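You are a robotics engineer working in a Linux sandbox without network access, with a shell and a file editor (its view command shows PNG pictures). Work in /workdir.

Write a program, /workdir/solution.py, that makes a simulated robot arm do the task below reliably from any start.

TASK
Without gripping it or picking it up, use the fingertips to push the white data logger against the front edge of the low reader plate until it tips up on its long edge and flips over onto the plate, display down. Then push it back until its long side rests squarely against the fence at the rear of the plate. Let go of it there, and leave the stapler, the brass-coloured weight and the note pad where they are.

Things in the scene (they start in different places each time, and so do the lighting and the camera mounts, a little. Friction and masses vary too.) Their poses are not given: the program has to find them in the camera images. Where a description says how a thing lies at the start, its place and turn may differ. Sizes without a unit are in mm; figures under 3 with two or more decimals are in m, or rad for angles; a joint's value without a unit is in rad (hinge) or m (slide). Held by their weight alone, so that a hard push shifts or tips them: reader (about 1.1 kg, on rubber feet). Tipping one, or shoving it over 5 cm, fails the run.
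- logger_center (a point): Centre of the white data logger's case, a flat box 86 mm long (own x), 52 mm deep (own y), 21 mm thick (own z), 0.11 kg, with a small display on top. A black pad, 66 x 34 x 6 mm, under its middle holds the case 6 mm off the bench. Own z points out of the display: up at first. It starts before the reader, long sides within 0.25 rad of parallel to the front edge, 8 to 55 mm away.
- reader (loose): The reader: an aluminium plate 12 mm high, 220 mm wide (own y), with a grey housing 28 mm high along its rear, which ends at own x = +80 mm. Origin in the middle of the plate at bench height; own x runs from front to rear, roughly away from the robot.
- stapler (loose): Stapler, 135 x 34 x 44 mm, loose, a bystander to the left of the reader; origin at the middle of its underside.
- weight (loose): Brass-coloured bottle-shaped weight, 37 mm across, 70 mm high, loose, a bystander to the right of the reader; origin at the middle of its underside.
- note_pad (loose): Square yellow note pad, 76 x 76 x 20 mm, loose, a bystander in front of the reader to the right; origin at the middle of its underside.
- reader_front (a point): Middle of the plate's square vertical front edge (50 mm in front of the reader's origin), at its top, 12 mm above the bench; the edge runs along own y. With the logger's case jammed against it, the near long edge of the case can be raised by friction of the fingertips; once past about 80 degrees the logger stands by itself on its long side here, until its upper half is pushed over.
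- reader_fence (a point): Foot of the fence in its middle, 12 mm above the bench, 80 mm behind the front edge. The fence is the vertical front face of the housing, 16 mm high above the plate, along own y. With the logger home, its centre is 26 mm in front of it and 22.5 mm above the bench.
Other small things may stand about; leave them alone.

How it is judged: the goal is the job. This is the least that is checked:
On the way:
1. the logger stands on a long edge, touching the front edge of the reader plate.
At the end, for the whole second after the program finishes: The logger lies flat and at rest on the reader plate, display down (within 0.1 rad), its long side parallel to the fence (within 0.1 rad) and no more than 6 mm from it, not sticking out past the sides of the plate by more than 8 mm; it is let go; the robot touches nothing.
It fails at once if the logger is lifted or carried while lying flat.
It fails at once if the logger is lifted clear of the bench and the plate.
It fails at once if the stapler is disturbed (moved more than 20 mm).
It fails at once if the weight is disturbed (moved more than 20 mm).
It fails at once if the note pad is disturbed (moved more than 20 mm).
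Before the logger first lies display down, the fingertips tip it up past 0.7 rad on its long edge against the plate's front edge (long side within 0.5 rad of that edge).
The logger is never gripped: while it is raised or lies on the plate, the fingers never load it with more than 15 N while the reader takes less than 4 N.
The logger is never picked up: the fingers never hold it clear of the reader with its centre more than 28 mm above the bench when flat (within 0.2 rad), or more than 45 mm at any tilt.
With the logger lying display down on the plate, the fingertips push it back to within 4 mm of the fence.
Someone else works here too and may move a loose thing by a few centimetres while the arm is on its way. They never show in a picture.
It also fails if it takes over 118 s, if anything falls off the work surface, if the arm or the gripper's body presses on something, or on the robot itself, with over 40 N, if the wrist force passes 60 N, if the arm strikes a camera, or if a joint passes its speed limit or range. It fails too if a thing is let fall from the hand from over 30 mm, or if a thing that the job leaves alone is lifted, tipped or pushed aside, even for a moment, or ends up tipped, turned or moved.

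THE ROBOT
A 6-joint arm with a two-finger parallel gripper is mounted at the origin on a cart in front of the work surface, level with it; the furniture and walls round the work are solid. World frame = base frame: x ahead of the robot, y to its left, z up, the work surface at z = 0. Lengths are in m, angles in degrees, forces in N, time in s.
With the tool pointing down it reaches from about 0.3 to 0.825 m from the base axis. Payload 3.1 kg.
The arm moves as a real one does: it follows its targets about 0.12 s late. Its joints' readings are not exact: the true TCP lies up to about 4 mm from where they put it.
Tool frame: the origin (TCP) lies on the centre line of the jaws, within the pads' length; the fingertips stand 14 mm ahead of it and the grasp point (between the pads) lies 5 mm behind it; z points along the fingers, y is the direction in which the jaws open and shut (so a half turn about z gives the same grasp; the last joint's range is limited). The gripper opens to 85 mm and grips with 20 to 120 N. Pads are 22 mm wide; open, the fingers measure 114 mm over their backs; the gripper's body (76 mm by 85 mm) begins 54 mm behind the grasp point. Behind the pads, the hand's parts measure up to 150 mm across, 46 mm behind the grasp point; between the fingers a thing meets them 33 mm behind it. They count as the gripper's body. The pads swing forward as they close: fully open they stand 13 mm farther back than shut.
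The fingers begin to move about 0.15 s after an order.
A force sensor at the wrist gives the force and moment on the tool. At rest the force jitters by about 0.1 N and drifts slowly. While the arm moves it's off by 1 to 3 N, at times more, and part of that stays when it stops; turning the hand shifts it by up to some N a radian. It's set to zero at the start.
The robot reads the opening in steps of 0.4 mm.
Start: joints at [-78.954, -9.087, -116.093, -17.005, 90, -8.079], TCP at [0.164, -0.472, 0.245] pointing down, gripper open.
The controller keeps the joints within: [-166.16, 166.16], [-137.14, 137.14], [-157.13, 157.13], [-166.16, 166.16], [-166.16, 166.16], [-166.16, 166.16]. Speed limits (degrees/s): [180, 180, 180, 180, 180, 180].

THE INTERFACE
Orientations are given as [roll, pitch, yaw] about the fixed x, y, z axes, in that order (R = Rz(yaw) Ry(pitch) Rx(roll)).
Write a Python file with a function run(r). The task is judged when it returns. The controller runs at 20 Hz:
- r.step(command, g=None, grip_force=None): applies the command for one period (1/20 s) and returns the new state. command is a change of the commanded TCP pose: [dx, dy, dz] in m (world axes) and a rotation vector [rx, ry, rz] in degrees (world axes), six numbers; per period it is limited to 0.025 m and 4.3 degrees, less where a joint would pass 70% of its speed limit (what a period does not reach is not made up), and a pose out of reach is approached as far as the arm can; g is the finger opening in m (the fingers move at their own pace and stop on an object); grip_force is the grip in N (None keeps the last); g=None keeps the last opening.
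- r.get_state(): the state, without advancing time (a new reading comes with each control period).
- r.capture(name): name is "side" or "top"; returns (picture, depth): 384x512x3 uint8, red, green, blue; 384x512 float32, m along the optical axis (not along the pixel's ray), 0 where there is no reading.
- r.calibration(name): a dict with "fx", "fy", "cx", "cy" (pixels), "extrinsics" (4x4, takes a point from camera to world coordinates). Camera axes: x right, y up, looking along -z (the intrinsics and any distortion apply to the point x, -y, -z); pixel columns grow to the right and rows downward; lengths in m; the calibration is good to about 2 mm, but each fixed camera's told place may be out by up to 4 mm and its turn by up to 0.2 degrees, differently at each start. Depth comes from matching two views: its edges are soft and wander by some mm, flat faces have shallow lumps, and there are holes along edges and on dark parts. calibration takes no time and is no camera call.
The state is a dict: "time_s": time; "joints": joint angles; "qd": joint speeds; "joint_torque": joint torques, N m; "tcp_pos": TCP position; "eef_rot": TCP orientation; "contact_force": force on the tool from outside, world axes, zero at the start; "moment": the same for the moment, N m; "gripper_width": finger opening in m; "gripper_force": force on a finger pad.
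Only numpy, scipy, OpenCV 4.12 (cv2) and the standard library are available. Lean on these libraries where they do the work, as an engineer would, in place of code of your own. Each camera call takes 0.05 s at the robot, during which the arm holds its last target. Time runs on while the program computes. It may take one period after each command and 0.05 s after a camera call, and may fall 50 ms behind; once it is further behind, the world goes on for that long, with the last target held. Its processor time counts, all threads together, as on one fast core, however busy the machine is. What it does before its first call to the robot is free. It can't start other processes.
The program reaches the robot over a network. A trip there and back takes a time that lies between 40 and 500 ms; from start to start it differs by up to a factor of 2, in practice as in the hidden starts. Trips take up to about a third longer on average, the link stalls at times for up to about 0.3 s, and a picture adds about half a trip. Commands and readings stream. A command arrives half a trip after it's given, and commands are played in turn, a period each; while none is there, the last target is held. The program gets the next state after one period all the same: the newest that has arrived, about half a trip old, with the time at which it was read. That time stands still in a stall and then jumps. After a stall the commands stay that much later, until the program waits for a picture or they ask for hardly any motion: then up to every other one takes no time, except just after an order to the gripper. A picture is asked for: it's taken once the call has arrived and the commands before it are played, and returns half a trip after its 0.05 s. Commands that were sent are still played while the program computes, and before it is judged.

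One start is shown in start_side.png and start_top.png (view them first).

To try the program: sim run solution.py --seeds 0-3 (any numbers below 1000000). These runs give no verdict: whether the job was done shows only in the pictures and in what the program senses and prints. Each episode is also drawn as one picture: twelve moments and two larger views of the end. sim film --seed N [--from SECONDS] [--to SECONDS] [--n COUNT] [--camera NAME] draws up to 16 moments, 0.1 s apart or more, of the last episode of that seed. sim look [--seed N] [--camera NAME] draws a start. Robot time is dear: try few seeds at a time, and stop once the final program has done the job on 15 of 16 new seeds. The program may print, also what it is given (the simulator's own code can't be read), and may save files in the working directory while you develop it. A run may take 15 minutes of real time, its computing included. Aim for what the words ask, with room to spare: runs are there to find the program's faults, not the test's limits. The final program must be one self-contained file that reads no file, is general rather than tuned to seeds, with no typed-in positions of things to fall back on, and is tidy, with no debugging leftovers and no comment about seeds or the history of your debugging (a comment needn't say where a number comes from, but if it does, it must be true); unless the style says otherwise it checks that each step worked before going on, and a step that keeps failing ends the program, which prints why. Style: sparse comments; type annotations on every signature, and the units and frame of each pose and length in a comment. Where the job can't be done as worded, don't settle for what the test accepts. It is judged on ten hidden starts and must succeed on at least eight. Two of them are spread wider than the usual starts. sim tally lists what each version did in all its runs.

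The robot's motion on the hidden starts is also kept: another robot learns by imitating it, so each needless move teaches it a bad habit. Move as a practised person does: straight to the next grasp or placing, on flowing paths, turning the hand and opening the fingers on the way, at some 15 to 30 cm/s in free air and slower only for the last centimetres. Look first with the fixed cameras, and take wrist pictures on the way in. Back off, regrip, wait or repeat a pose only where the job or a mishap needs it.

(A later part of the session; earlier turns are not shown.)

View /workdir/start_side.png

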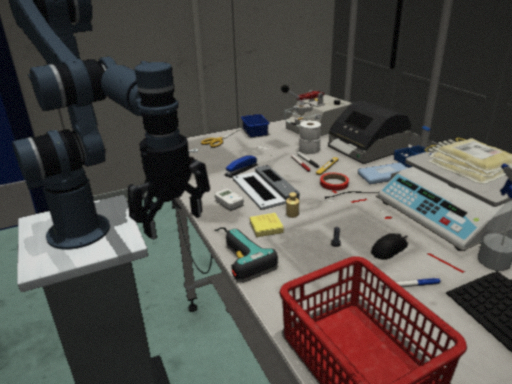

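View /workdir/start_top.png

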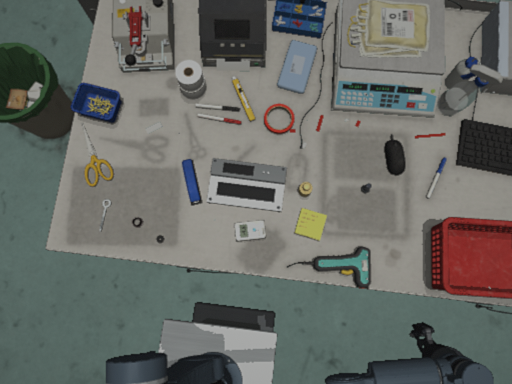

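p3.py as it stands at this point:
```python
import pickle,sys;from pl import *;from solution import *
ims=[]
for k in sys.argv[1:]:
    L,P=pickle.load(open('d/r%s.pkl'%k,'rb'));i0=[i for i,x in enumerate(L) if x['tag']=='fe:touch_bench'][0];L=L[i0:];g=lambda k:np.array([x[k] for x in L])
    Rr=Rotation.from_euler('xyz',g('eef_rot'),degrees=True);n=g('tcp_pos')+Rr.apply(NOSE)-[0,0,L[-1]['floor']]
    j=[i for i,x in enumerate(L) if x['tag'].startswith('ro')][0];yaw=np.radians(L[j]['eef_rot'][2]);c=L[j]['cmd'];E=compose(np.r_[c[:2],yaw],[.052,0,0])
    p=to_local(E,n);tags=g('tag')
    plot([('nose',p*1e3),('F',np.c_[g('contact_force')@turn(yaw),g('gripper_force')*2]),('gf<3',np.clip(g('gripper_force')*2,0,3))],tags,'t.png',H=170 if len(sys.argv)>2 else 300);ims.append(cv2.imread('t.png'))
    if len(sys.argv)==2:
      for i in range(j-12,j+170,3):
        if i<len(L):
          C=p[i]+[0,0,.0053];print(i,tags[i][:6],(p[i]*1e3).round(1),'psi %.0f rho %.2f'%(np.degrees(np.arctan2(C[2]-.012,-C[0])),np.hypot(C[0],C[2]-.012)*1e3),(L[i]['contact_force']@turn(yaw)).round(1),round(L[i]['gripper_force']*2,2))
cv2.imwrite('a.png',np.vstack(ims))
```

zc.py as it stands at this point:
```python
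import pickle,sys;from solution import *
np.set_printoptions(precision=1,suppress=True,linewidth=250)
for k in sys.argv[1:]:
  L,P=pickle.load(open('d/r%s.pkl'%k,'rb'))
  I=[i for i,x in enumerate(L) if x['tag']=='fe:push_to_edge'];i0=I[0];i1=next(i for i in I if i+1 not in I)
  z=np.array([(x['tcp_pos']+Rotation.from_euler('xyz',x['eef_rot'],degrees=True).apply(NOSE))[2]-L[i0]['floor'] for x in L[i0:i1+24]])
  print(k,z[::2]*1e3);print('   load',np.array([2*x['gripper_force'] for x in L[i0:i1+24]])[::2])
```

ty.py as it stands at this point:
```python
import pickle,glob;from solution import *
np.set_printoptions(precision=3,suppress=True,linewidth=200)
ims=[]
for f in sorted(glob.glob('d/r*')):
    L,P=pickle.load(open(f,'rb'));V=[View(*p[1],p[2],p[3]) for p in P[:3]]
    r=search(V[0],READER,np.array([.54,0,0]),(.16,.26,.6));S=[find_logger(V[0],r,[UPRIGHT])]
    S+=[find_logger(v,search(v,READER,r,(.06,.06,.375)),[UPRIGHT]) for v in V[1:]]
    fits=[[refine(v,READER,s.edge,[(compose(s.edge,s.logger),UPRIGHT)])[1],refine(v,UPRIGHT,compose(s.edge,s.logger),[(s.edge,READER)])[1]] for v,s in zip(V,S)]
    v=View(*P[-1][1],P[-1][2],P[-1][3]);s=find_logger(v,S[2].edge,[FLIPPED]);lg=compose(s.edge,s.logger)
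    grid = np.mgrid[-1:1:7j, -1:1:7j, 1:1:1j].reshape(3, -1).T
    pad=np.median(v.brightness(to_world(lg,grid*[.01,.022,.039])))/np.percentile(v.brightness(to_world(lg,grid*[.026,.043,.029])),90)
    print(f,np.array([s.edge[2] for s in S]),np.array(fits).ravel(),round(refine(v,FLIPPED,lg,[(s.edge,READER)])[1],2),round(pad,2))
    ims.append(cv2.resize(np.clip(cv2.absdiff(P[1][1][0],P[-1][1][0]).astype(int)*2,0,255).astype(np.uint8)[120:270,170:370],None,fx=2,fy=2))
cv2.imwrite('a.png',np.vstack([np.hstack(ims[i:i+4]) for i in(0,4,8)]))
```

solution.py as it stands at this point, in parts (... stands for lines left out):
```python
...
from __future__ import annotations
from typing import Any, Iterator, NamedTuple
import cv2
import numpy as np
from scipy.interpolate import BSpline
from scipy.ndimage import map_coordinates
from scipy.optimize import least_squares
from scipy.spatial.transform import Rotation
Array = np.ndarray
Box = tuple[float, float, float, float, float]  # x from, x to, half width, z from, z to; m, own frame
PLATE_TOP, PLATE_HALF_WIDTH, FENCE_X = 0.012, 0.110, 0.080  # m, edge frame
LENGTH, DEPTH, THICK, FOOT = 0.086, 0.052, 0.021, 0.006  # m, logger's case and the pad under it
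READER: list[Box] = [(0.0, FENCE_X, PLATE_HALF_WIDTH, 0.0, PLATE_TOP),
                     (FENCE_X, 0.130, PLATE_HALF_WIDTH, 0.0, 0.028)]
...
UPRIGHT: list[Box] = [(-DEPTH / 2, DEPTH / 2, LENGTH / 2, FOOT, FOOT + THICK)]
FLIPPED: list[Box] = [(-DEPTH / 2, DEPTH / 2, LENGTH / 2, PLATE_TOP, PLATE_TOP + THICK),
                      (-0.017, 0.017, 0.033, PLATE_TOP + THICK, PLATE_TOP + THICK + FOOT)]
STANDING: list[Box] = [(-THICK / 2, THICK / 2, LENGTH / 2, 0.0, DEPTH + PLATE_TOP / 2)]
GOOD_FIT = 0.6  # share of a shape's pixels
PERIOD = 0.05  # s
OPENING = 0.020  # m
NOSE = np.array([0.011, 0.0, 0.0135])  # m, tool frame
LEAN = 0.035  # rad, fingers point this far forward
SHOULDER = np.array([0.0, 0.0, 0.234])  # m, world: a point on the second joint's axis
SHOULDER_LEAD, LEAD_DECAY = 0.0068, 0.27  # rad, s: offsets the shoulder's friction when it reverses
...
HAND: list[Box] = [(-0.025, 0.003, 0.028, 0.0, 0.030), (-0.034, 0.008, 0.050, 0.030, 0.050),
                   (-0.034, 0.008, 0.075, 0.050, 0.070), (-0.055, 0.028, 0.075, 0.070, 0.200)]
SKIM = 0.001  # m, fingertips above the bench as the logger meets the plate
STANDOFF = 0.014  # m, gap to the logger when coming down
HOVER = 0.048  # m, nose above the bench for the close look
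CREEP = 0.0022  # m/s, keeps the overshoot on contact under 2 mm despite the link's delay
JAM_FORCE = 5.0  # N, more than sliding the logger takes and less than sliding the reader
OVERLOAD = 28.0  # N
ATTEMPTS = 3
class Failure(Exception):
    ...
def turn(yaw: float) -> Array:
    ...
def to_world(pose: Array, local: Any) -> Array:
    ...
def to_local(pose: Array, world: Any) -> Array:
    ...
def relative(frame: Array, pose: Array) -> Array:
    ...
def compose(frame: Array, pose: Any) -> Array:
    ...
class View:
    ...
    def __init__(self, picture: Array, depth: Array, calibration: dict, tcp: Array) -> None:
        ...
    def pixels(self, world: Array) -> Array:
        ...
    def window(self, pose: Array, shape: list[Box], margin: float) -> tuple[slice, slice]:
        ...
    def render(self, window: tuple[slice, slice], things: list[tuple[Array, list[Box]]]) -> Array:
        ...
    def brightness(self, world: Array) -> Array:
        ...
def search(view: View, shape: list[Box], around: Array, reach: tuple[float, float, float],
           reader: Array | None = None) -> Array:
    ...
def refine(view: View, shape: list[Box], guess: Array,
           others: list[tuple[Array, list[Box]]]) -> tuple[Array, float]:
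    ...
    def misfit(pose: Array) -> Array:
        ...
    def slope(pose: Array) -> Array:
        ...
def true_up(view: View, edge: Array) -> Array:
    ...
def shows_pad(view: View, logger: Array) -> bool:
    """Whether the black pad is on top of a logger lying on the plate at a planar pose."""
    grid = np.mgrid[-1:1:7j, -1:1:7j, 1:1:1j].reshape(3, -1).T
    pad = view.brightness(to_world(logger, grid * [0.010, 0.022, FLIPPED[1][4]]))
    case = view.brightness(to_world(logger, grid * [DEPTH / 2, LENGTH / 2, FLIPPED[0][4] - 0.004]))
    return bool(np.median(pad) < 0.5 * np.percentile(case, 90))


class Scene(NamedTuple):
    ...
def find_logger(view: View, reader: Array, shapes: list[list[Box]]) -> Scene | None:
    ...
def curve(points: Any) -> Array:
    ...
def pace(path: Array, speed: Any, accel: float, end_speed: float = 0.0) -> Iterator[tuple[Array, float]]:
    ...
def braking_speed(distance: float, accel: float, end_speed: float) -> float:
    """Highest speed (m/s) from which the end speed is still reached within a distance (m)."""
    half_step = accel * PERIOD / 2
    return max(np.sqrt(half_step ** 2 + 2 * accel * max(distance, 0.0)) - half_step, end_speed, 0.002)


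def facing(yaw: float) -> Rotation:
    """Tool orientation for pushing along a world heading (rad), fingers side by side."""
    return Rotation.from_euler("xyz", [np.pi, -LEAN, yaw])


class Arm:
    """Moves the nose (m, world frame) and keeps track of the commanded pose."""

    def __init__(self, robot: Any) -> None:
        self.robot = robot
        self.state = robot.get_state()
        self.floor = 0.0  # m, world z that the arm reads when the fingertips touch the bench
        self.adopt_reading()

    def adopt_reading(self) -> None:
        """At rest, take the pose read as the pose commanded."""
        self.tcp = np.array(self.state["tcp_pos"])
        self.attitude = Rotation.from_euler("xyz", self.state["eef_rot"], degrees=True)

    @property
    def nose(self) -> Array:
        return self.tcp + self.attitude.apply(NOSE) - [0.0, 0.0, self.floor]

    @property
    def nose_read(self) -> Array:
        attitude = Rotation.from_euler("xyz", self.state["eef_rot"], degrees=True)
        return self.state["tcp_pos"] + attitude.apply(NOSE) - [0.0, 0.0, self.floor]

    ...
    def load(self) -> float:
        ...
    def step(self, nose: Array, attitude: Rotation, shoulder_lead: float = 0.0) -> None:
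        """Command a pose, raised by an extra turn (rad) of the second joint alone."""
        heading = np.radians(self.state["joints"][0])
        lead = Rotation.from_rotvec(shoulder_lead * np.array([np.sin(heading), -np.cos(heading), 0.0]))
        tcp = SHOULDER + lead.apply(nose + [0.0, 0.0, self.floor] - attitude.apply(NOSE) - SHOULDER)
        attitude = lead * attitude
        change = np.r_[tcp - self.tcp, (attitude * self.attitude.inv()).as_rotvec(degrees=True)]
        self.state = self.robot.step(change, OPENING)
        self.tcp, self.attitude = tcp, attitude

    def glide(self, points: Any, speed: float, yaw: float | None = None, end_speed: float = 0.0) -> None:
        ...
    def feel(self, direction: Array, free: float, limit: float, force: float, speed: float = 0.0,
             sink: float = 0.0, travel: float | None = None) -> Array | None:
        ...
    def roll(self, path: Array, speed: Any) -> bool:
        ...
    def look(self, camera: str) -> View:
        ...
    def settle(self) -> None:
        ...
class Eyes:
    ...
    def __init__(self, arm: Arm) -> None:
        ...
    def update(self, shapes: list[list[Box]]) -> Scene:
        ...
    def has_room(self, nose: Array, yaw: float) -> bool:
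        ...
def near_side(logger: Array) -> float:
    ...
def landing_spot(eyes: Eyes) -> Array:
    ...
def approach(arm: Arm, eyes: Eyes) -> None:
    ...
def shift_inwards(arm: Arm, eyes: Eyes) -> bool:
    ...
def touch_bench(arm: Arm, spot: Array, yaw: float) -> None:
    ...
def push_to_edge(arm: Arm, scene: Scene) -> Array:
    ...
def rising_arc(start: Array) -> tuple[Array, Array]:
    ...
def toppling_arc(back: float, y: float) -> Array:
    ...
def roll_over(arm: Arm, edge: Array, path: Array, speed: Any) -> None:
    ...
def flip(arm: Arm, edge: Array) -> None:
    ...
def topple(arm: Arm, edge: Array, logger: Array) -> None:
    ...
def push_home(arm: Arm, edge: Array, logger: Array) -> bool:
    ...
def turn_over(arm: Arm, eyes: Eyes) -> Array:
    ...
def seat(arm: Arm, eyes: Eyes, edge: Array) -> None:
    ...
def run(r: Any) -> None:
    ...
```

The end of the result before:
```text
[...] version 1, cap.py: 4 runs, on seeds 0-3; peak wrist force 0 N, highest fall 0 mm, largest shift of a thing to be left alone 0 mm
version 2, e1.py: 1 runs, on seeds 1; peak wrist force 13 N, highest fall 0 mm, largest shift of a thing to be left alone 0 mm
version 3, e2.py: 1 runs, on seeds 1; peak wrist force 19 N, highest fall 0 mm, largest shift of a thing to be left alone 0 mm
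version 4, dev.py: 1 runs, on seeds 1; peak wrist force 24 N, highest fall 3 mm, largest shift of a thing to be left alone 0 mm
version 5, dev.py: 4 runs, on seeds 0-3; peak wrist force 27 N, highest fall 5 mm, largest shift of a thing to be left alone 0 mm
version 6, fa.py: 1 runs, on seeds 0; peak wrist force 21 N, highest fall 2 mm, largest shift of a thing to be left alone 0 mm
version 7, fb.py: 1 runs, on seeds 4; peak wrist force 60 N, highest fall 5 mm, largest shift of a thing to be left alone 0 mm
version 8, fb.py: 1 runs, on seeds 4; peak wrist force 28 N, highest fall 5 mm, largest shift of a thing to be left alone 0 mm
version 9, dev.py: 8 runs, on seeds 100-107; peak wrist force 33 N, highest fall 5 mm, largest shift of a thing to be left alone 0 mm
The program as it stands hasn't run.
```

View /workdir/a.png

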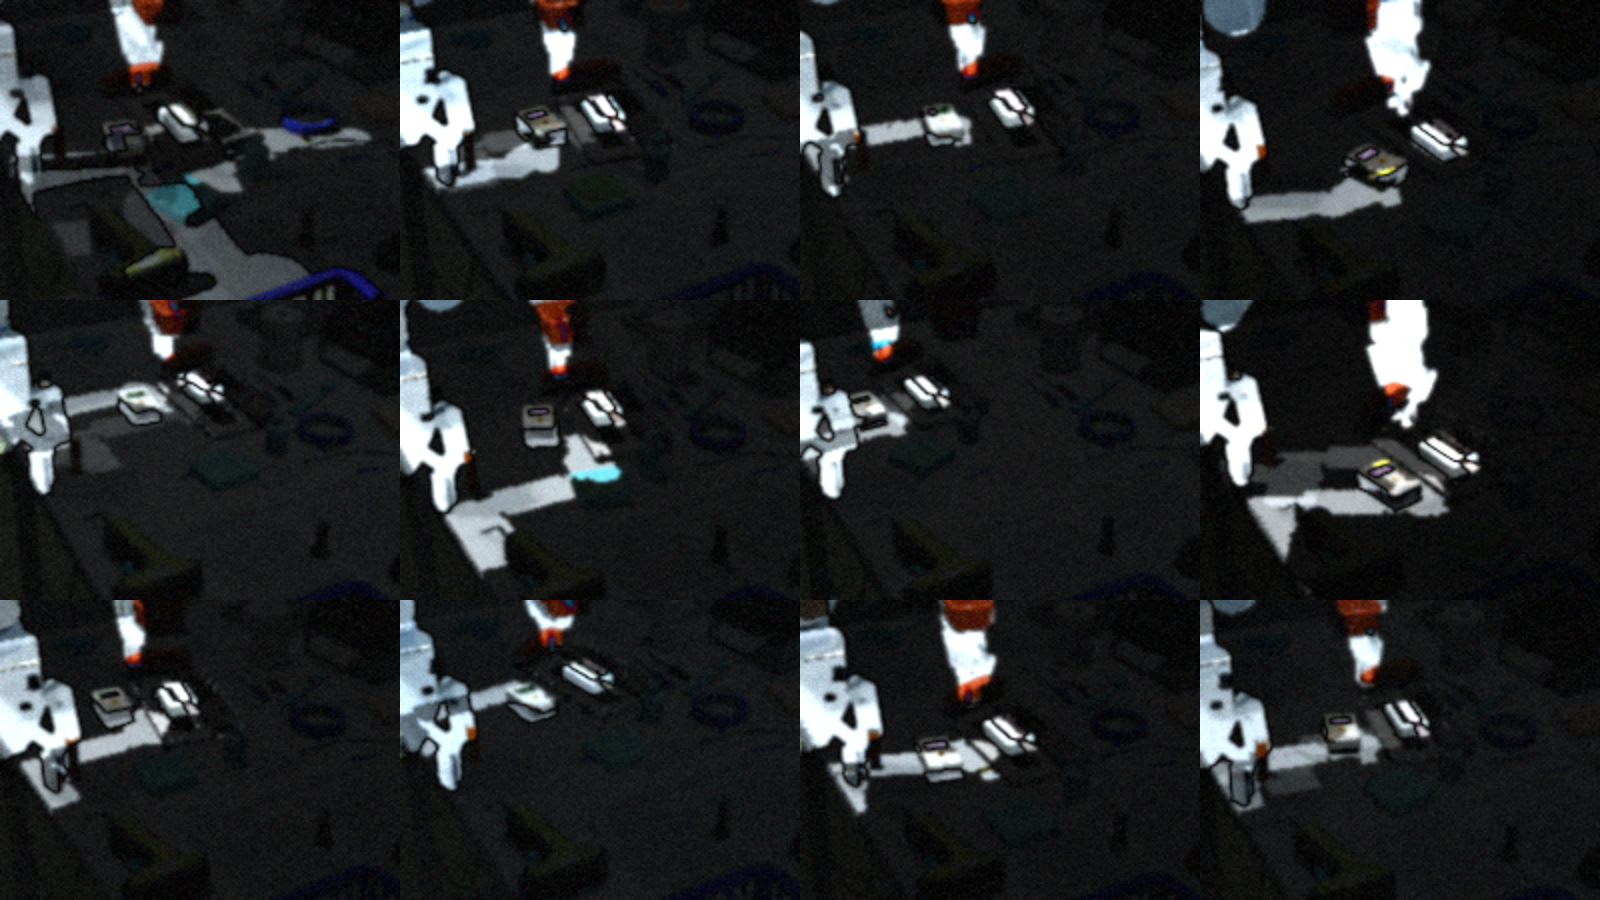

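```bash
cd /workdir; sed -i 's/np.median(pad) < 0.5 \*/np.median(pad) < 0.6 */' solution.py; cat solution.py wrap.txt > fc.py; cat >> fc.py <<'E'
_ap=approach
def approach(arm,eyes):
    s=eyes.scene;eyes.first=eyes.scene=Scene(s.edge+[.025,-.02,.12],s.logger+[.015,-.02,-.1],s.shape);_ap(arm,eyes)
E
sim run fc.py --seeds 100 | grep -v drawn; python3 p3.py 40402 >/dev/null; python3 zc.py 40402; cat solution.py
```

```text
seed 100: ran (28.27 s, 0.77 s of it while the program computed)
  peaks (forces smoothed over 0.04 s; joint_speed as a share of its limit): {'wrist_N': 36.96, 'joint_speed': 0.31}
  printed:
    t4.3 U edge [ 0.5418 -0.0237 -0.1806] moved [ -26.0828   21.1527 -118.9327] logger [-46.9706  10.9677  90.0817] was [-33.4739  -8.605  139.9645]
    floor -0.8 touch-cam 1.9
    t20.9 F edge [ 0.5417 -0.0268 -0.19  ] moved [ 0.4654 -3.0294 -9.3903] logger [39.5559 11.5166 35.0511] was [-46.9706  10.9677  90.0817]
    home True
    t25.7 F edge [ 0.5418 -0.0269 -0.1977] moved [ 0.1012 -0.0769 -7.6274] logger [55.2862 14.2535 46.6215] was [39.5559 11.5166 35.0511]
    Done: the logger lies display down against the fence.
    log 40402
1 run
40402 [-0.1 -0.2 -0.3 -0.3 -0.3 -0.3  0.8  0.9  1.3  3.6  2.6  1.7  1.3  1.1  1.1  0.9  0.8  0.8  0.7  0.7  0.8  0.8  0.8  0.8  0.8  0.8  0.8  0.8  0.8  0.8  0.8  0.8  0.8  0.8  0.8  0.8  0.8  0.8  0.8  0.8  0.8  0.8  0.8  0.8  0.7  0.7  0.6  0.5  0.5
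  0.4  0.2  0.1  0.1 -0.2 -0.   0.7  2.4]
   load [10.6 14.7 22.9 25.1 25.5 28.   0.   0.   0.   0.   0.   1.7  1.8  1.9  1.9  1.4  1.4  1.3  1.5  1.6  1.2  1.2  1.3  1.3  1.2  1.2  1.2  1.1  1.1  1.1  1.1  1.1  1.1  1.   1.   1.   1.   1.   1.   1.   1.   1.   1.   1.4  4.4  8.8 11.  13.1 13.7
 17.9 15.7 19.6 20.2 12.8  5.8  3.9  6.9]
"""Flip the data logger over the reader's front edge and push it home against the fence.

Lengths are in m, angles in rad, forces in N and times in s. A planar pose is (x, y, yaw), in the
world frame unless said otherwise. The edge frame has its origin on the bench under the middle of
the plate's front edge, x towards the fence, y to the left and z up. The nose is the middle of the
fingertips' leading edge.

The nose reaches just below the case, whose lower edge then rests on the side of the fingers. Wedged
between them and the plate, the logger stays up even when the squeeze is light.
"""
from __future__ import annotations

from typing import Any, Iterator, NamedTuple

import cv2
import numpy as np
from scipy.interpolate import BSpline
from scipy.ndimage import map_coordinates
from scipy.optimize import least_squares
from scipy.spatial.transform import Rotation

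Array = np.ndarray
Box = tuple[float, float, float, float, float]  # x from, x to, half width, z from, z to; m, own frame

PLATE_TOP, PLATE_HALF_WIDTH, FENCE_X = 0.012, 0.110, 0.080  # m, edge frame
LENGTH, DEPTH, THICK, FOOT = 0.086, 0.052, 0.021, 0.006  # m, logger's case and the pad under it
READER: list[Box] = [(0.0, FENCE_X, PLATE_HALF_WIDTH, 0.0, PLATE_TOP),
                     (FENCE_X, 0.130, PLATE_HALF_WIDTH, 0.0, 0.028)]
# The logger's planar pose is that of its centre, with x across its long sides.
UPRIGHT: list[Box] = [(-DEPTH / 2, DEPTH / 2, LENGTH / 2, FOOT, FOOT + THICK)]
FLIPPED: list[Box] = [(-DEPTH / 2, DEPTH / 2, LENGTH / 2, PLATE_TOP, PLATE_TOP + THICK),
                      (-0.017, 0.017, 0.033, PLATE_TOP + THICK, PLATE_TOP + THICK + FOOT)]
STANDING: list[Box] = [(-THICK / 2, THICK / 2, LENGTH / 2, 0.0, DEPTH + PLATE_TOP / 2)]
GOOD_FIT = 0.6  # share of a shape's pixels

PERIOD = 0.05  # s
OPENING = 0.020  # m
NOSE = np.array([0.011, 0.0, 0.0135])  # m, tool frame
LEAN = 0.035  # rad, fingers point this far forward
SHOULDER = np.array([0.0, 0.0, 0.234])  # m, world: a point on the second joint's axis
SHOULDER_LEAD, LEAD_DECAY = 0.0068, 0.27  # rad, s: offsets the shoulder's friction when it reverses
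# Room the hand takes, from the nose with x along the push.
HAND: list[Box] = [(-0.025, 0.003, 0.028, 0.0, 0.030), (-0.034, 0.008, 0.050, 0.030, 0.050),
                   (-0.034, 0.008, 0.075, 0.050, 0.070), (-0.055, 0.028, 0.075, 0.070, 0.200)]
SKIM = 0.001  # m, fingertips above the bench as the logger meets the plate
STANDOFF = 0.014  # m, gap to the logger when coming down
HOVER = 0.048  # m, nose above the bench for the close look
CREEP = 0.0022  # m/s, keeps the overshoot on contact under 2 mm despite the link's delay
JAM_FORCE = 5.0  # N, more than sliding the logger takes and less than sliding the reader
OVERLOAD = 28.0  # N
ATTEMPTS = 3


class Failure(Exception):
    """A step did not work and the job cannot go on."""


def turn(yaw: float) -> Array:
    c, s = np.cos(yaw), np.sin(yaw)
    return np.array([[c, -s, 0.0], [s, c, 0.0], [0.0, 0.0, 1.0]])


def to_world(pose: Array, local: Any) -> Array:
    """Points (m) in the frame of a planar pose -> world frame."""
    return np.asarray(local) @ turn(pose[2]).T + [pose[0], pose[1], 0.0]


def to_local(pose: Array, world: Any) -> Array:
    """Points (m) in the world frame -> frame of a planar pose."""
    return (np.asarray(world) - [pose[0], pose[1], 0.0]) @ turn(pose[2])


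def relative(frame: Array, pose: Array) -> Array:
    """A planar pose (m, m, rad) as seen from another one."""
    return np.append(to_local(frame, [pose[0], pose[1], 0.0])[:2], pose[2] - frame[2])


def compose(frame: Array, pose: Any) -> Array:
    """Inverse of relative()."""
    return np.append(to_world(frame, [pose[0], pose[1], 0.0])[:2], pose[2] + frame[2])


class View:
    """One picture as world points (m), levelled so that the bench lies at z = 0, without the robot."""

    def __init__(self, picture: Array, depth: Array, calibration: dict, tcp: Array) -> None:
        self.picture, self.calibration = picture, calibration
        self.grey = cv2.cvtColor(picture, cv2.COLOR_RGB2GRAY).astype(np.float32)
        self.mount = np.asarray(calibration["extrinsics"])
        self.eye = self.mount[:3, 3]
        rows, cols = np.indices(depth.shape)
        self.rays = np.dstack([(cols - calibration["cx"]) / calibration["fx"],
                               (calibration["cy"] - rows) / calibration["fy"],
                               -np.ones(depth.shape)]) @ self.mount[:3, :3].T
        points = self.eye + self.rays * depth[..., None]
        x, y, z = points[::3, ::3].reshape(-1, 3).T
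        near = (x > 0.35) & (x < 0.75) & (abs(y) < 0.35) & (abs(z) < 0.03)
        basis, z = np.column_stack([x[near], y[near], np.ones(near.sum())]), z[near]
        plane = np.array([0.0, 0.0, np.percentile(z, 35)])
        for band in (0.007, 0.006, 0.005, 0.005):
            bench = abs(z - basis @ plane) < band
            plane = np.linalg.lstsq(basis[bench], z[bench], rcond=None)[0]
        level = points[..., :2] @ plane[:2] + plane[2]
        self.points = self.eye + self.rays * (depth * self.eye[2] / (self.eye[2] - level))[..., None]
        x, y, z = np.moveaxis(self.points, 2, 0)
        robot = (z > 0.11) | ((z > tcp[2] - 0.019) & (np.hypot(x - tcp[0], y - tcp[1]) < 0.08))
        robot = cv2.dilate((robot & (depth > 0)).astype(np.uint8), np.ones((5, 5), np.uint8))
        self.valid = (depth > 0) & (robot == 0)

    def pixels(self, world: Array) -> Array:
        """World points (m) -> (column, row)."""
        p, c = (world - self.eye) @ self.mount[:3, :3], self.calibration
        return np.column_stack([c["cx"] - c["fx"] * p[:, 0] / p[:, 2], c["cy"] + c["fy"] * p[:, 1] / p[:, 2]])

    def window(self, pose: Array, shape: list[Box], margin: float) -> tuple[slice, slice]:
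        """Rows and columns that show a shape and a margin (m) round it."""
        corners = [(x, y, z) for x0, x1, w, _, top in shape
                   for x in (x0 - margin, x1 + margin) for y in (-w - margin, w + margin) for z in (0.0, top)]
        col, row, width, height = cv2.boundingRect(self.pixels(to_world(pose, corners)).astype(np.int32))
        return slice(max(row, 0), row + height), slice(max(col, 0), col + width)

    def render(self, window: tuple[slice, slice], things: list[tuple[Array, list[Box]]]) -> Array:
        """Height (m) at which each ray would meet the things or the bench, with soft edges."""
        rays = self.rays[window]
        height = np.zeros(rays.shape[:2])
        for pose, shape in things:
            eye, inverse = to_local(pose, self.eye), 1.0 / (np.moveaxis(rays @ turn(pose[2]), 2, 0) + 1e-12)
            for x0, x1, w, z0, z1 in shape:
                a = (np.array([x0, -w, z0]) - eye)[:, None, None] * inverse
                b = (np.array([x1, w, z1]) - eye)[:, None, None] * inverse
                enter, leave = np.minimum(a, b).max(0), np.maximum(a, b).min(0)
                height = np.maximum(height, np.where(enter < leave, eye[2] + enter * rays[..., 2], 0.0))
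        return cv2.GaussianBlur(height, (0, 0), 1.0)

    def brightness(self, world: Array) -> Array:
        """Grey levels at world points (m)."""
        return map_coordinates(self.grey, self.pixels(world).T[::-1], order=1, mode="nearest")


def search(view: View, shape: list[Box], around: Array, reach: tuple[float, float, float],
           reader: Array | None = None) -> Array:
    """Coarse planar pose of a shape within reach (m, m, rad) of a pose; the reader, if given, is left out."""
    cell, border, cap = 0.004, 0.010, 0.045  # m
    span = np.hypot(*reach[:2])
    points = view.points[view.valid]
    keep = (points[:, 2] > -0.015) & (np.hypot(*(points[:, :2] - around[:2]).T) < span + 2 * shape[0][2])
    points, rgb = points[keep], view.picture[view.valid][keep].astype(float)
    height = points[:, 2].clip(0.0, cap)
    height[(rgb.min(1) < 0.5 * rgb.max(1)) & (rgb.max(1) > 70)] = 0.0  # neither thing sought is colourful
    if reader is not None:
        x, y, z = to_local(reader, points).T
        for x0, x1, w, _, top in READER:
            height[(x > x0) & (x < x1) & (abs(y) < w) & (z < top + 0.008)] = 0.0
    xs = np.arange(shape[0][0] - border, max(box[1] for box in shape) + border, cell)
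    ys = np.arange(-shape[0][2] - border, shape[0][2] + border, cell)
    template = np.zeros((len(xs), len(ys)), np.float32)
    for x0, x1, w, _, top in shape:
        template[np.ix_((xs >= x0) & (xs < x1), abs(ys) < w)] = min(top, cap)
    ones = np.ones_like(template)
    origin = np.array([xs[0], ys[0]]) - span
    size = np.array(template.shape) + int(2 * span / cell)
    shifts = np.indices(size - template.shape + 1).transpose(1, 2, 0) * cell - span
    best, found = np.inf, around
    for yaw in np.arange(-reach[2], reach[2] + 0.01, 0.075):
        frame = around + [0.0, 0.0, yaw]
        index = np.rint((to_local(frame, points)[:, :2] - origin) / cell).astype(int)
        inside = ((index >= 0) & (index < size)).all(1)
        flat = np.ravel_multi_index(index[inside].T, size)
        count, total = (np.bincount(flat, w, size.prod()).reshape(size) for w in (None, height[inside]))
        mean, seen = (total / np.maximum(count, 1)).astype(np.float32), (count > 0).astype(np.float32)
        cells, squares, cross, own = (cv2.matchTemplate(a, b, cv2.TM_CCORR) for a, b in
                                      ((seen, ones), (mean ** 2, ones), (mean, template), (seen, template ** 2)))
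        cost = (squares - 2 * cross + own) / np.maximum(own, 1e-6)
        cost[(cells < 0.25 * template.size) | (abs(shifts @ turn(yaw)[:2, :2].T) > reach[:2]).any(2)] = np.inf
        at = np.unravel_index(cost.argmin(), cost.shape)
        if cost[at] < best:
            best, found = cost[at], compose(frame, [*shifts[at], 0.0])
    return found


def refine(view: View, shape: list[Box], guess: Array,
           others: list[tuple[Array, list[Box]]]) -> tuple[Array, float]:
    """Planar pose that best explains the depths, and the share of the shape's pixels that agree."""
    window = view.window(guess, shape, 0.015)
    height, usable = view.points[window][..., 2], view.valid[window]
    if usable.sum() < 50:
        return guess, 0.0
    background = view.render(window, others)
    steps = np.diag([0.0015, 0.0015, 0.0015 / shape[0][2]])  # m, m, rad

    def misfit(pose: Array) -> Array:
        return (np.maximum(view.render(window, [(pose, shape)]), background) - height)[usable]

    def slope(pose: Array) -> Array:
        return np.column_stack([(misfit(pose + s) - misfit(pose - s)) / (2 * s.sum()) for s in steps])

    pose = least_squares(misfit, guess, slope, x_scale=steps.sum(0), loss="cauchy", f_scale=0.005, max_nfev=8).x
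    own = (view.render(window, [(pose, shape)]) > background + 0.008)[usable]
    return pose, float((abs(misfit(pose))[own] < 0.006).sum() / max(own.sum(), 100))


def true_up(view: View, edge: Array) -> Array:
    """The reader's planar pose, turned so that the lengthwise lines on its bare plate come out sharpest."""
    x, y = np.meshgrid(np.arange(0.004, FENCE_X - 0.008, 0.0015), np.arange(-0.09, 0.091, 0.004), indexing="ij")
    grid = np.column_stack([x.ravel(), y.ravel(), np.full(x.size, PLATE_TOP)])
    poses = edge + np.arange(-0.08, 0.081, 0.004)[:, None] * [0.0, 0.0, 1.0]
    profiles = [view.brightness(to_world(pose, grid)).reshape(x.shape).mean(1) for pose in poses]
    return poses[(np.diff(profiles) ** 2).sum(1).argmax()]


def shows_pad(view: View, logger: Array) -> bool:
    """Whether the black pad is on top of a logger lying on the plate at a planar pose."""
    grid = np.mgrid[-1:1:7j, -1:1:7j, 1:1:1j].reshape(3, -1).T
    pad = view.brightness(to_world(logger, grid * [0.010, 0.022, FLIPPED[1][4]]))
    case = view.brightness(to_world(logger, grid * [DEPTH / 2, LENGTH / 2, FLIPPED[0][4] - 0.004]))
    return bool(np.median(pad) < 0.6 * np.percentile(case, 90))


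class Scene(NamedTuple):
    edge: Array  # planar pose of the edge frame, world frame
    logger: Array  # planar pose, edge frame
    shape: list[Box]  # how the logger lies


def find_logger(view: View, reader: Array, shapes: list[list[Box]]) -> Scene | None:
    """The logger in the first of the shapes that fits, given the reader's rough planar pose."""
    for shape in shapes:
        x, reach = ((-0.085, (0.065, 0.15, 0.675)) if shape is UPRIGHT else
                    (0.035, (0.030, 0.11, 0.45)) if shape is FLIPPED else (0.010, (0.035, 0.11, 0.3)))
        guess = search(view, shape, compose(reader, [x, 0.0, 0.0]), reach, reader)
        edge, reader_fit = refine(view, READER, reader, [(guess, shape)])
        logger, fit = refine(view, shape, guess, [(edge, READER)])
        if min(fit, reader_fit) > GOOD_FIT and (shape is not FLIPPED or shows_pad(view, logger)):
            edge = true_up(view, edge) if shape is UPRIGHT else edge
            return Scene(edge, relative(edge, logger), shape)
    return None


def curve(points: Any) -> Array:
    """Smooth path from the first point to the last that rounds the ones between (m)."""
    degree = min(3, len(points) - 1)
    knots = np.r_[[0.0] * degree, np.linspace(0.0, 1.0, len(points) - degree + 1), [1.0] * degree]
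    return BSpline(knots, np.array(points), degree)(np.linspace(0.0, 1.0, 120))


def pace(path: Array, speed: Any, accel: float, end_speed: float = 0.0) -> Iterator[tuple[Array, float]]:
    """Each period's point (m) on a path and the share done, within speeds (m/s) and an acceleration (m/s2)."""
    along = np.r_[0.0, np.cumsum(np.linalg.norm(np.diff(path, axis=0), axis=1))]
    limits, done, now = np.broadcast_to(speed, along.shape), 0.0, 0.0
    while done < along[-1]:
< truncated lines 266-312 >
...pose, raised by an extra turn (rad) of the second joint alone."""
        heading = np.radians(self.state["joints"][0])
        lead = Rotation.from_rotvec(shoulder_lead * np.array([np.sin(heading), -np.cos(heading), 0.0]))
        tcp = SHOULDER + lead.apply(nose + [0.0, 0.0, self.floor] - attitude.apply(NOSE) - SHOULDER)
        attitude = lead * attitude
        change = np.r_[tcp - self.tcp, (attitude * self.attitude.inv()).as_rotvec(degrees=True)]
        self.state = self.robot.step(change, OPENING)
        self.tcp, self.attitude = tcp, attitude

    def glide(self, points: Any, speed: float, yaw: float | None = None, end_speed: float = 0.0) -> None:
        """Move through free air by way of world points (m), turning to a heading (rad) on the way."""
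        start = self.attitude
        swing = np.zeros(3) if yaw is None else (facing(yaw) * start.inv()).as_rotvec()
        for point, share in pace(curve([self.nose, *points]), speed, 2.0 * speed + 0.05, end_speed):
            self.step(point, Rotation.from_rotvec(swing * share) * start)

    def feel(self, direction: Array, free: float, limit: float, force: float, speed: float = 0.0,
             sink: float = 0.0, travel: float | None = None) -> Array | None:
        """Advance briskly for `free` (m), from a speed (m/s), then creep until the load passes a force (N).

        Returns where the nose was then (m, world), or None after `limit` (m) or if it never came clear.
        The nose comes down by `sink` (m) on the way. If a thing to be pushed has a known `travel` (m),
        its first touch tells better how far is free.
        """
        start, attitude, ramp = self.nose, self.attitude, np.clip(free, 0.004, 0.010)
        gone, elapsed, clear = 0.0, 0.0, None
        while gone < limit:
            speed = min(0.05, speed + 0.15 * PERIOD, braking_speed(free - gone, 0.12, CREEP))
            gone, elapsed = gone + speed * PERIOD, elapsed + PERIOD
            self.step(start + direction * gone - [0.0, 0.0, sink * min(gone / ramp, 1.0)], attitude)
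            read = (self.nose_read - start) @ direction
            if self.load < 0.02 or (clear is None and self.load < force and read > 0.003):
                clear = read
            elif clear is None:  # the first readings may still show the previous contact
                if elapsed > 1.6 or self.load > 1.5 * OVERLOAD:
                    return None
            # A stop well short of its place needs more proof; one long overdue may be giving way.
            elif self.load > force * np.interp(read - free, [-0.008, -0.003, 0.008, 0.014], [2.5, 1.0, 1.0, 0.5]):
                return self.nose_read
            elif travel is not None:
                free, travel = min(clear + travel - 0.001, limit), None
        return None

    def roll(self, path: Array, speed: Any) -> bool:
        """Follow world points (m) in contact, at given speeds (m/s); False if the load got too high."""
        attitude, last, lifting, lead = self.attitude, path[0], False, 0.0
        for point, _ in pace(path, speed, 0.08, 0.02):
            heading, shoulder, elbow = np.radians(self.state["joints"][:3])
            forearm = turn(heading) @ [np.sin(shoulder - elbow), 0.0, np.cos(shoulder - elbow)]
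            lead *= np.exp(-PERIOD / LEAD_DECAY)
            if ((point - last) @ forearm < 0.0) != lifting:
                lifting = not lifting
                lead += SHOULDER_LEAD if lifting else -SHOULDER_LEAD
            self.step(point, attitude, lead)
            last = point
            if self.load > OVERLOAD and self.nose_read[2] > PLATE_TOP:
                return False
        return True

    def look(self, camera: str) -> View:
        return View(*self.robot.capture(camera), self.robot.calibration(camera), self.tcp)

    def settle(self) -> None:
        """Hold still until the readings show the arm at rest."""
        for _ in range(40):
            self.step(self.nose, self.attitude)
            if np.linalg.norm(self.nose_read - self.nose) < 0.012 and abs(self.state["qd"]).max() < 0.6:
                return
        raise Failure("the arm does not come to rest where it was sent")


class Eyes:
    """Keeps track of the reader and the logger with the fixed cameras."""

    def __init__(self, arm: Arm) -> None:
        self.arm = arm
        self.offset = np.zeros(3)  # m, m, rad: added to the side camera's world poses
        for _ in range(ATTEMPTS):
            top = arm.look("top")
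            reader = search(top, READER, np.array([0.54, 0.0, 0.0]), (0.16, 0.26, 0.6))
            scene = find_logger(top, reader, [UPRIGHT])
            if scene is not None:
                break
        else:
            raise Failure("cannot find the reader with the logger before it")
        side, fit = refine(arm.look("side"), READER, scene.edge, [(compose(scene.edge, scene.logger), UPRIGHT)])
        # The two cameras' mounting errors are independent, so their mean is better than either.
        if fit > GOOD_FIT:
            self.offset[:2] = (scene.edge - side)[:2] / 2
        self.first = self.scene = scene._replace(edge=scene.edge - self.offset)
        points = top.points[top.valid] - self.offset
        points = points[(points[:, 2] > 0.012) & (np.hypot(*(points[:, :2] - scene.edge[:2]).T) < 0.35)]
        for pose, shape in ((self.scene.edge, READER), (compose(self.scene.edge, scene.logger), UPRIGHT)):
            x, y, _ = to_local(pose, points).T
            points = points[(x < shape[0][0] - 0.009) | (x > shape[-1][1] + 0.009) | (abs(y) > shape[0][2] + 0.009)]
        self.clutter = points  # m, world

    def update(self, shapes: list[list[Box]]) -> Scene:
        """Look from the side, where the arm hides least."""
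        for _ in range(ATTEMPTS):
            view = self.arm.look("side")
            reader = search(view, READER, self.scene.edge - self.offset, (0.06, 0.06, 0.375))
            scene = find_logger(view, reader, shapes)
            if scene is not None:
                unmoved = (abs(scene.logger - self.first.logger) < [0.005, 0.009, 0.2]).all()
                logger = self.first.logger if unmoved else scene.logger  # the view from above is the finer one
                self.scene = Scene(scene.edge + self.offset, logger, scene.shape)
                return self.scene
        raise Failure("the logger is out of sight or lies in a way the fingers cannot mend")

    def has_room(self, nose: Array, yaw: float) -> bool:
        """Whether the hand can come down to a world point (m) at a heading (rad) without touching clutter."""
        x, y, z = to_local(np.array([nose[0], nose[1], yaw]), self.clutter).T
        return sum(((x > x0) & (x < x1) & (abs(y) < w) & (z > nose[2] + z0)).sum() for x0, x1, w, z0, _ in HAND) < 4


def near_side(logger: Array) -> float:
    """Edge-frame x (m) at which the fingers meet the near side of a logger at a planar pose there."""
    return logger[0] - DEPTH / 2 / np.cos(logger[2]) - (OPENING / 2 + 0.004) * abs(np.tan(logger[2]))


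def landing_spot(eyes: Eyes) -> Array:
    """A free world point (m) on the bench from which to push the logger."""
    edge, logger, _ = eyes.scene
    for aside in (0.0, -0.010, 0.010):
        for gap in (STANDOFF, 0.009):
            x = near_side(logger) - gap - aside * np.tan(logger[2])
            spot = to_world(edge, [x, logger[1] + aside, 0.0])
            if eyes.has_room(spot, edge[2]):
                return spot
    raise Failure("no room for the fingers in front of the logger")


def approach(arm: Arm, eyes: Eyes) -> None:
    """Cross the bench above the clutter and stop over the landing spot."""
    x, y, _ = landing_spot(eyes)
    halfway = (arm.nose + [x, y, 0.20]) / 2
    arm.glide([halfway, [x, y, 0.17], [x, y, 0.11], [x, y, HOVER]], 0.28, eyes.scene.edge[2])


def shift_inwards(arm: Arm, eyes: Eyes) -> bool:
    """Push the logger by its end if it would overhang the plate; whether it was pushed."""
    edge, logger, _ = eyes.scene
    excess = abs(logger[1]) + LENGTH / 2 - PLATE_HALF_WIDTH
    if excess < 0.001:
        return False
    pose, side = compose(edge, logger), np.sign(logger[1])
    touch = LENGTH / 2 + OPENING / 2 + 0.014  # m from its centre, where a finger's back meets the logger
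    start, end = (to_world(pose, [NOSE[0], side * y, 0.012]) for y in (touch + 0.009, touch - excess - 0.012))
    if not eyes.has_room(start, pose[2]):
        if excess < 0.007:
            return False
        raise Failure("the logger lies beside the plate and there is no room to push it in")
    up = np.array([0.0, 0.0, 0.05])
    arm.glide([arm.nose + up / 3, start + up * 1.4, start + up, start + up / 2, start], 0.15, pose[2])
    arm.glide([end], 0.04)
    back = end + (start - end) / 3
    arm.glide([back, back + up, back + up * 1.2, to_world(pose, [-DEPTH, side * -excess, 0.074])], 0.15, edge[2])
    return True


def touch_bench(arm: Arm, spot: Array, yaw: float) -> None:
    """Come down at a world point (m) and learn the bench's height, which the arm reads too roughly."""
    x, y, _ = spot
    arm.glide([[x, y, arm.nose[2] - 0.008], [x, y, 0.02], [x, y, 0.003]], 0.12, yaw, CREEP)
    touch = arm.feel(np.array([0.0, 0.0, -1.0]), 0.0, 0.012, 0.3)
    if touch is None or touch[2] > 0.008:
        raise Failure("the fingertips did not find the bench")
    arm.floor += touch[2]
    # Fingertips that move forward while on the bench dig in, so they come well clear first.
    for height in (0.0003, 0.0016, 0.0025, 0.003, 0.0032, 0.0032):
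        arm.step(np.array([x, y, height]), arm.attitude)


def push_to_edge(arm: Arm, scene: Scene) -> Array:
    """Push the logger against the plate; returns the edge frame's planar pose as the touch places it."""
    free = -DEPTH - to_local(scene.edge, arm.nose)[0]
    travel = -DEPTH - near_side(scene.logger)
    jam = arm.feel(turn(scene.edge[2])[:, 0], free - 0.008, free + 0.025, JAM_FORCE,
                   sink=arm.nose[2] - SKIM, travel=travel)
    if jam is None:
        raise Failure("the logger did not come up against the plate")
    return compose(scene.edge, [to_local(scene.edge, jam)[0] + DEPTH, 0.0, 0.0])


def rising_arc(start: Array) -> tuple[Array, Array]:
    """Nose points (m, edge frame) and speeds (m/s) that stand the logger up from a jam at start."""
    # The case's lower near edge circles the plate's edge. Midway the squeeze is eased; later the
    # nose gains on that circle so that it stays well behind the case.
    radius, overlap = np.hypot(DEPTH, PLATE_TOP - FOOT), FOOT - start[2]
    rise = np.linspace(0.0, np.arctan2(DEPTH, PLATE_TOP - FOOT), 80)
    reach = radius + np.interp(rise, [0.25, 0.7, 0.95, 1.3], [0.0, 0.0006, 0.0003, -0.001])
    points = np.column_stack([start[0] + radius - reach * np.cos(rise), np.full(len(rise), start[1]),
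                              PLATE_TOP - overlap + reach * np.sin(rise)])
    speed = np.interp(rise, [0.0, 0.8, 1.1, 1.3], [0.014, 0.018, 0.03, 0.014])  # slow as it drops onto its side
    return np.vstack([start, points]), np.r_[speed[0], speed]


def toppling_arc(back: float, y: float) -> Array:
    """Nose points (m, edge frame) that push over a logger standing on the plate with its back at an x."""
    angle = np.linspace(np.arctan2(DEPTH, THICK), 1.80, 30)[2:]
    radius = np.hypot(DEPTH, THICK)
    overlap = np.interp(angle, [1.19, 1.55, 1.80], [0.006, 0.003, 0.0005])  # m, shrinks to clear the black pad
    return np.column_stack([back + THICK - radius * np.cos(angle), np.full(len(angle), y),
                            PLATE_TOP + radius * np.sin(angle) - overlap])


def roll_over(arm: Arm, edge: Array, path: Array, speed: Any) -> None:
    """Follow edge-frame points (m) at speeds (m/s), then draw back to where the next push begins."""
    finished = arm.roll(to_world(edge, path), speed)
    x, y, z = to_local(edge, arm.nose)
    away = [x + 0.004, y, 0.074] if finished else [x - 0.02, y, z + 0.03]
    arm.glide(to_world(edge, [away, [-0.012, y, 0.076]]), 0.15)


def flip(arm: Arm, edge: Array) -> None:
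    rising, speed = rising_arc(to_local(edge, arm.nose))
    toppling = toppling_arc(rising[-1, 0], rising[-1, 1])
    roll_over(arm, edge, np.vstack([rising, toppling]), np.r_[speed, np.linspace(speed[-1], 0.05, len(toppling))])


def topple(arm: Arm, edge: Array, logger: Array) -> None:
    """Push over a logger left standing at a planar pose in the edge frame."""
    path = toppling_arc(logger[0] - THICK / 2, logger[1])
    start = path[0] - [0.016, 0.0, 0.001]
    arm.glide(to_world(edge, [start + [-0.008, 0.0, 0.018], start - [0.008, 0.0, 0.0], start]), 0.1)
    roll_over(arm, edge, np.vstack([start, path]), 0.03)


def push_home(arm: Arm, edge: Array, logger: Array) -> bool:
    """Push a flipped logger (planar pose, edge frame) to the fence and let go; whether it stopped there."""
    x, y, z = near_side(logger) - 0.008, logger[1], PLATE_TOP + 0.005
    home = FENCE_X - DEPTH
    arm.glide(to_world(edge, [[x - 0.006, y, 0.05], [x - 0.006, y, z], [x, y, z]]), 0.15, edge[2], 0.03)
    stop = arm.feel(turn(edge[2])[:, 0], home - x - 0.001, home - x + 0.012, JAM_FORCE, speed=0.03)
    x = to_local(edge, arm.nose)[0]
    arm.glide(to_world(edge, [[x - 0.015, y, z + 0.002], [x - 0.025, y, 0.04], [x - 0.04, y, 0.10]]), 0.15)
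    return stop is not None and to_local(edge, stop)[0] > home - 0.003


def turn_over(arm: Arm, eyes: Eyes) -> Array:
    """Get the logger display down onto the plate; returns the edge frame's planar pose."""
    edge = eyes.scene.edge
    for _ in range(ATTEMPTS + 1):
        scene = eyes.scene
        if scene.shape is STANDING:
            topple(arm, edge, scene.logger)
        elif not shift_inwards(arm, eyes):
            touch_bench(arm, landing_spot(eyes), scene.edge[2])
            edge = push_to_edge(arm, scene)
            flip(arm, edge)
        if eyes.update([FLIPPED, UPRIGHT, STANDING]).shape is FLIPPED:
            return edge
    raise Failure("the logger would not flip over")


def seat(arm: Arm, eyes: Eyes, edge: Array) -> None:
    for _ in range(ATTEMPTS):
        stopped = push_home(arm, edge, eyes.scene.logger)
        x, y, yaw = eyes.update([FLIPPED]).logger
        if abs(y) + LENGTH / 2 > PLATE_HALF_WIDTH + 0.008:
            raise Failure("the logger sticks out past the side of the plate")
        if stopped and FENCE_X - DEPTH / 2 - x < 0.005 and abs(yaw) < 0.15:
            return
    raise Failure("the logger would not rest against the fence")


def run(r: Any) -> None:
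    arm = Arm(r)
    try:
        eyes = Eyes(arm)
        approach(arm, eyes)
        eyes.update([UPRIGHT])  # someone may have moved things meanwhile
        arm.settle()
        arm.adopt_reading()
        seat(arm, eyes, turn_over(arm, eyes))
    except Failure as failure:
        arm.glide([arm.nose + [0.0, 0.0, max(0.10 - arm.nose[2], 0.0)]], 0.1)
        print("Stopped:", failure)
    else:
        print("Done: the logger lies display down against the fence.")
```

```bash
cd /workdir; python3 - <<'E'
s=open('solution.py').read()
s=s.replace("CREEP = 0.0022  # m/s, keeps the overshoot on contact under 2 mm despite the link's delay","CREEP, CREEP_DOWN = 0.0022, 0.0015  # m/s, slow because a contact is only heard of after the link's delay")
s=s.replace("end_speed, 0.002)","end_speed, 0.001)")
s=s.replace('''        gone, elapsed, clear = 0.0, 0.0, None
        while gone < limit:
            speed = min(0.05, speed + 0.15 * PERIOD, braking_speed(free - gone, 0.12, CREEP))
            gone, elapsed = gone + speed * PERIOD, elapsed + PERIOD
''','''        creep = CREEP_DOWN if direction[2] < 0.0 else CREEP
        gone, elapsed, clear, stamp = 0.0, 0.0, None, None
        while gone < limit:
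            speed = min(0.05, speed + 0.15 * PERIOD, braking_speed(free - gone, 0.12, creep))
            if gone < free or self.state["time_s"] != stamp:  # no creeping on while the link stalls
                gone += speed * PERIOD
            elapsed, stamp = elapsed + PERIOD, self.state["time_s"]
''')
s=s.replace("[x, y, 0.003]], 0.12, yaw, CREEP)","[x, y, 0.002]], 0.12, yaw, CREEP_DOWN)")
s=s.replace('''def turn(yaw: float) -> Array:
''','''def turn(yaw: float) -> Array:
    """Rotation matrix for an angle (rad) about z."""
''')
s=s.replace('''        self.picture, self.calibration = picture''','''        """depth is in m along the optical axis; tcp is in m, world frame."""
        self.picture, self.calibration = picture''')
s=s.replace('''def flip(arm: Arm, edge: Array) -> None:
''','''def flip(arm: Arm, edge: Array) -> None:
    """Roll the jammed logger onto the plate; edge is the edge frame's planar pose."""
''').replace('''def seat(arm: Arm, eyes: Eyes, edge: Array) -> None:
''','''def seat(arm: Arm, eyes: Eyes, edge: Array) -> None:
    """Push the logger home and confirm it by touch and sight; edge is the edge frame's planar pose."""
''')
s=s.replace('''    def nose(self) -> Array:
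''','''    def nose(self) -> Array:
        """As commanded (m, world)."""
''').replace('''    def nose_read(self) -> Array:
''','''    def nose_read(self) -> Array:
        """As last read (m, world)."""
''').replace('"""Command a pose, raised','"""Command a nose point (m) and tool orientation, world frame, raised').replace("raised by an extra turn (rad) of the second joint alone.","plus a lift (rad) of the second joint.")
s=s.replace("# Room the hand takes, from the nose with x along the push.","# Room the hand takes (m), from the nose with x along the push.")
s=s.replace("        x, reach = ((-0.085","        # Where to seek it: edge-frame x (m) and reach (m, m, rad).\n        x, reach = ((-0.085")
s=s.replace("            reader = search(top, READER, np.array([0.54, 0.0, 0.0]), (0.16, 0.26, 0.6))","            reader = search(top, READER, WORK_AREA, WORK_REACH)")
s=s.replace("GOOD_FIT =","WORK_AREA, WORK_REACH = np.array([0.54, 0.0, 0.0]), (0.16, 0.30, 0.6)  # m, m, rad, world: searched for the reader\nGOOD_FIT =")
open('solution.py','w').write(s)
E
OMP_NUM_THREADS=1 python3 ty.py | cut -c1-50 | head -13; sim run solution.py --seeds 200-207
```

```text
d/r38524.pkl [-0.015 -0.015 -0.016] [0.927 0.94  0
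d/r40402.pkl [-0.182 -0.181 -0.182] [0.942 0.922 0
d/r47606.pkl [-0.149 -0.153 -0.153] [0.939 0.896 0
d/r48959.pkl [0.09  0.096 0.094] [0.922 0.884 0.95
d/r53104.pkl [0.035 0.031 0.033] [0.913 0.866 0.96
d/r56970.pkl [-0.163 -0.165 -0.165] [0.941 0.842 0
d/r57631.pkl [-0.003 -0.003 -0.002] [0.932 0.939 0
d/r58358.pkl [0.143 0.141 0.141] [0.934 0.937 0.94
d/r70202.pkl [-0.192 -0.2   -0.2  ] [0.931 0.917 0
d/r72452.pkl [0.176 0.176 0.177] [0.94  0.935 0.9 
d/r72454.pkl [0.026 0.031 0.034] [0.94  0.9   0.92
d/r74232.pkl [-0.174 -0.168 -0.169] [0.922 0.924 0
d/r77230.pkl [-0.08  -0.082 -0.08 ] [0.909 0.92  0
seed 200: ran (29.4 s, 0.71 s of it while the program computed)
  peaks (forces smoothed over 0.04 s; joint_speed as a share of its limit): {'wrist_N': 14.69, 'joint_speed': 0.38}
  printed:
    Done: the logger lies display down against the fence.
seed 201: ran (27.09 s, 0.62 s of it while the program computed)
  peaks (forces smoothed over 0.04 s; joint_speed as a share of its limit): {'wrist_N': 21.46, 'joint_speed': 0.4}
  printed:
    Done: the logger lies display down against the fence.
seed 202: ran (29.85 s, 0.74 s of it while the program computed)
  peaks (forces smoothed over 0.04 s; joint_speed as a share of its limit): {'wrist_N': 31.22, 'joint_speed': 0.37}
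  printed:
    Done: the logger lies display down against the fence.
seed 203: ran (25.62 s, 0.72 s of it while the program computed)
  peaks (forces smoothed over 0.04 s; joint_speed as a share of its limit): {'wrist_N': 15.33, 'joint_speed': 0.35}
  printed:
    Done: the logger lies display down against the fence.
seed 204: ran (25.21 s, 0.58 s of it while the program computed)
  peaks (forces smoothed over 0.04 s; joint_speed as a share of its limit): {'wrist_N': 18.44, 'joint_speed': 0.3}
  printed:
    Done: the logger lies display down against the fence.
seed 205: ran (31.55 s, 1.06 s of it while the program computed)
  peaks (forces smoothed over 0.04 s; joint_speed as a share of its limit): {'wrist_N': 44.88, 'joint_speed': 0.35}
  printed:
    Stopped: the logger is out of sight or lies in a way the fingers cannot mend
seed 206: ran (24.99 s, 0.57 s of it while the program computed)
  peaks (forces smoothed over 0.04 s; joint_speed as a share of its limit): {'wrist_N': 20.65, 'joint_speed': 0.36}
  printed:
    Done: the logger lies display down against the fence.
seed 207: ran (26.66 s, 0.77 s of it while the program computed)
  peaks (forces smoothed over 0.04 s; joint_speed as a share of its limit): {'wrist_N': 14.1, 'joint_speed': 0.35}
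  printed:
    Done: the logger lies display down against the fence.
seed 200 drawn, picture: /workdir/pics/film_31_200.png
seed 201 drawn, picture: /workdir/pics/film_31_201.png
seed 202 drawn, picture: /workdir/pics/film_31_202.png
seed 203 drawn, picture: /workdir/pics/film_31_203.png
seed 204 drawn, picture: /workdir/pics/film_31_204.png
seed 205 drawn, picture: /workdir/pics/film_31_205.png
seed 206 drawn, picture: /workdir/pics/film_31_206.png
seed 207 drawn, picture: /workdir/pics/film_31_207.png
8 run
```

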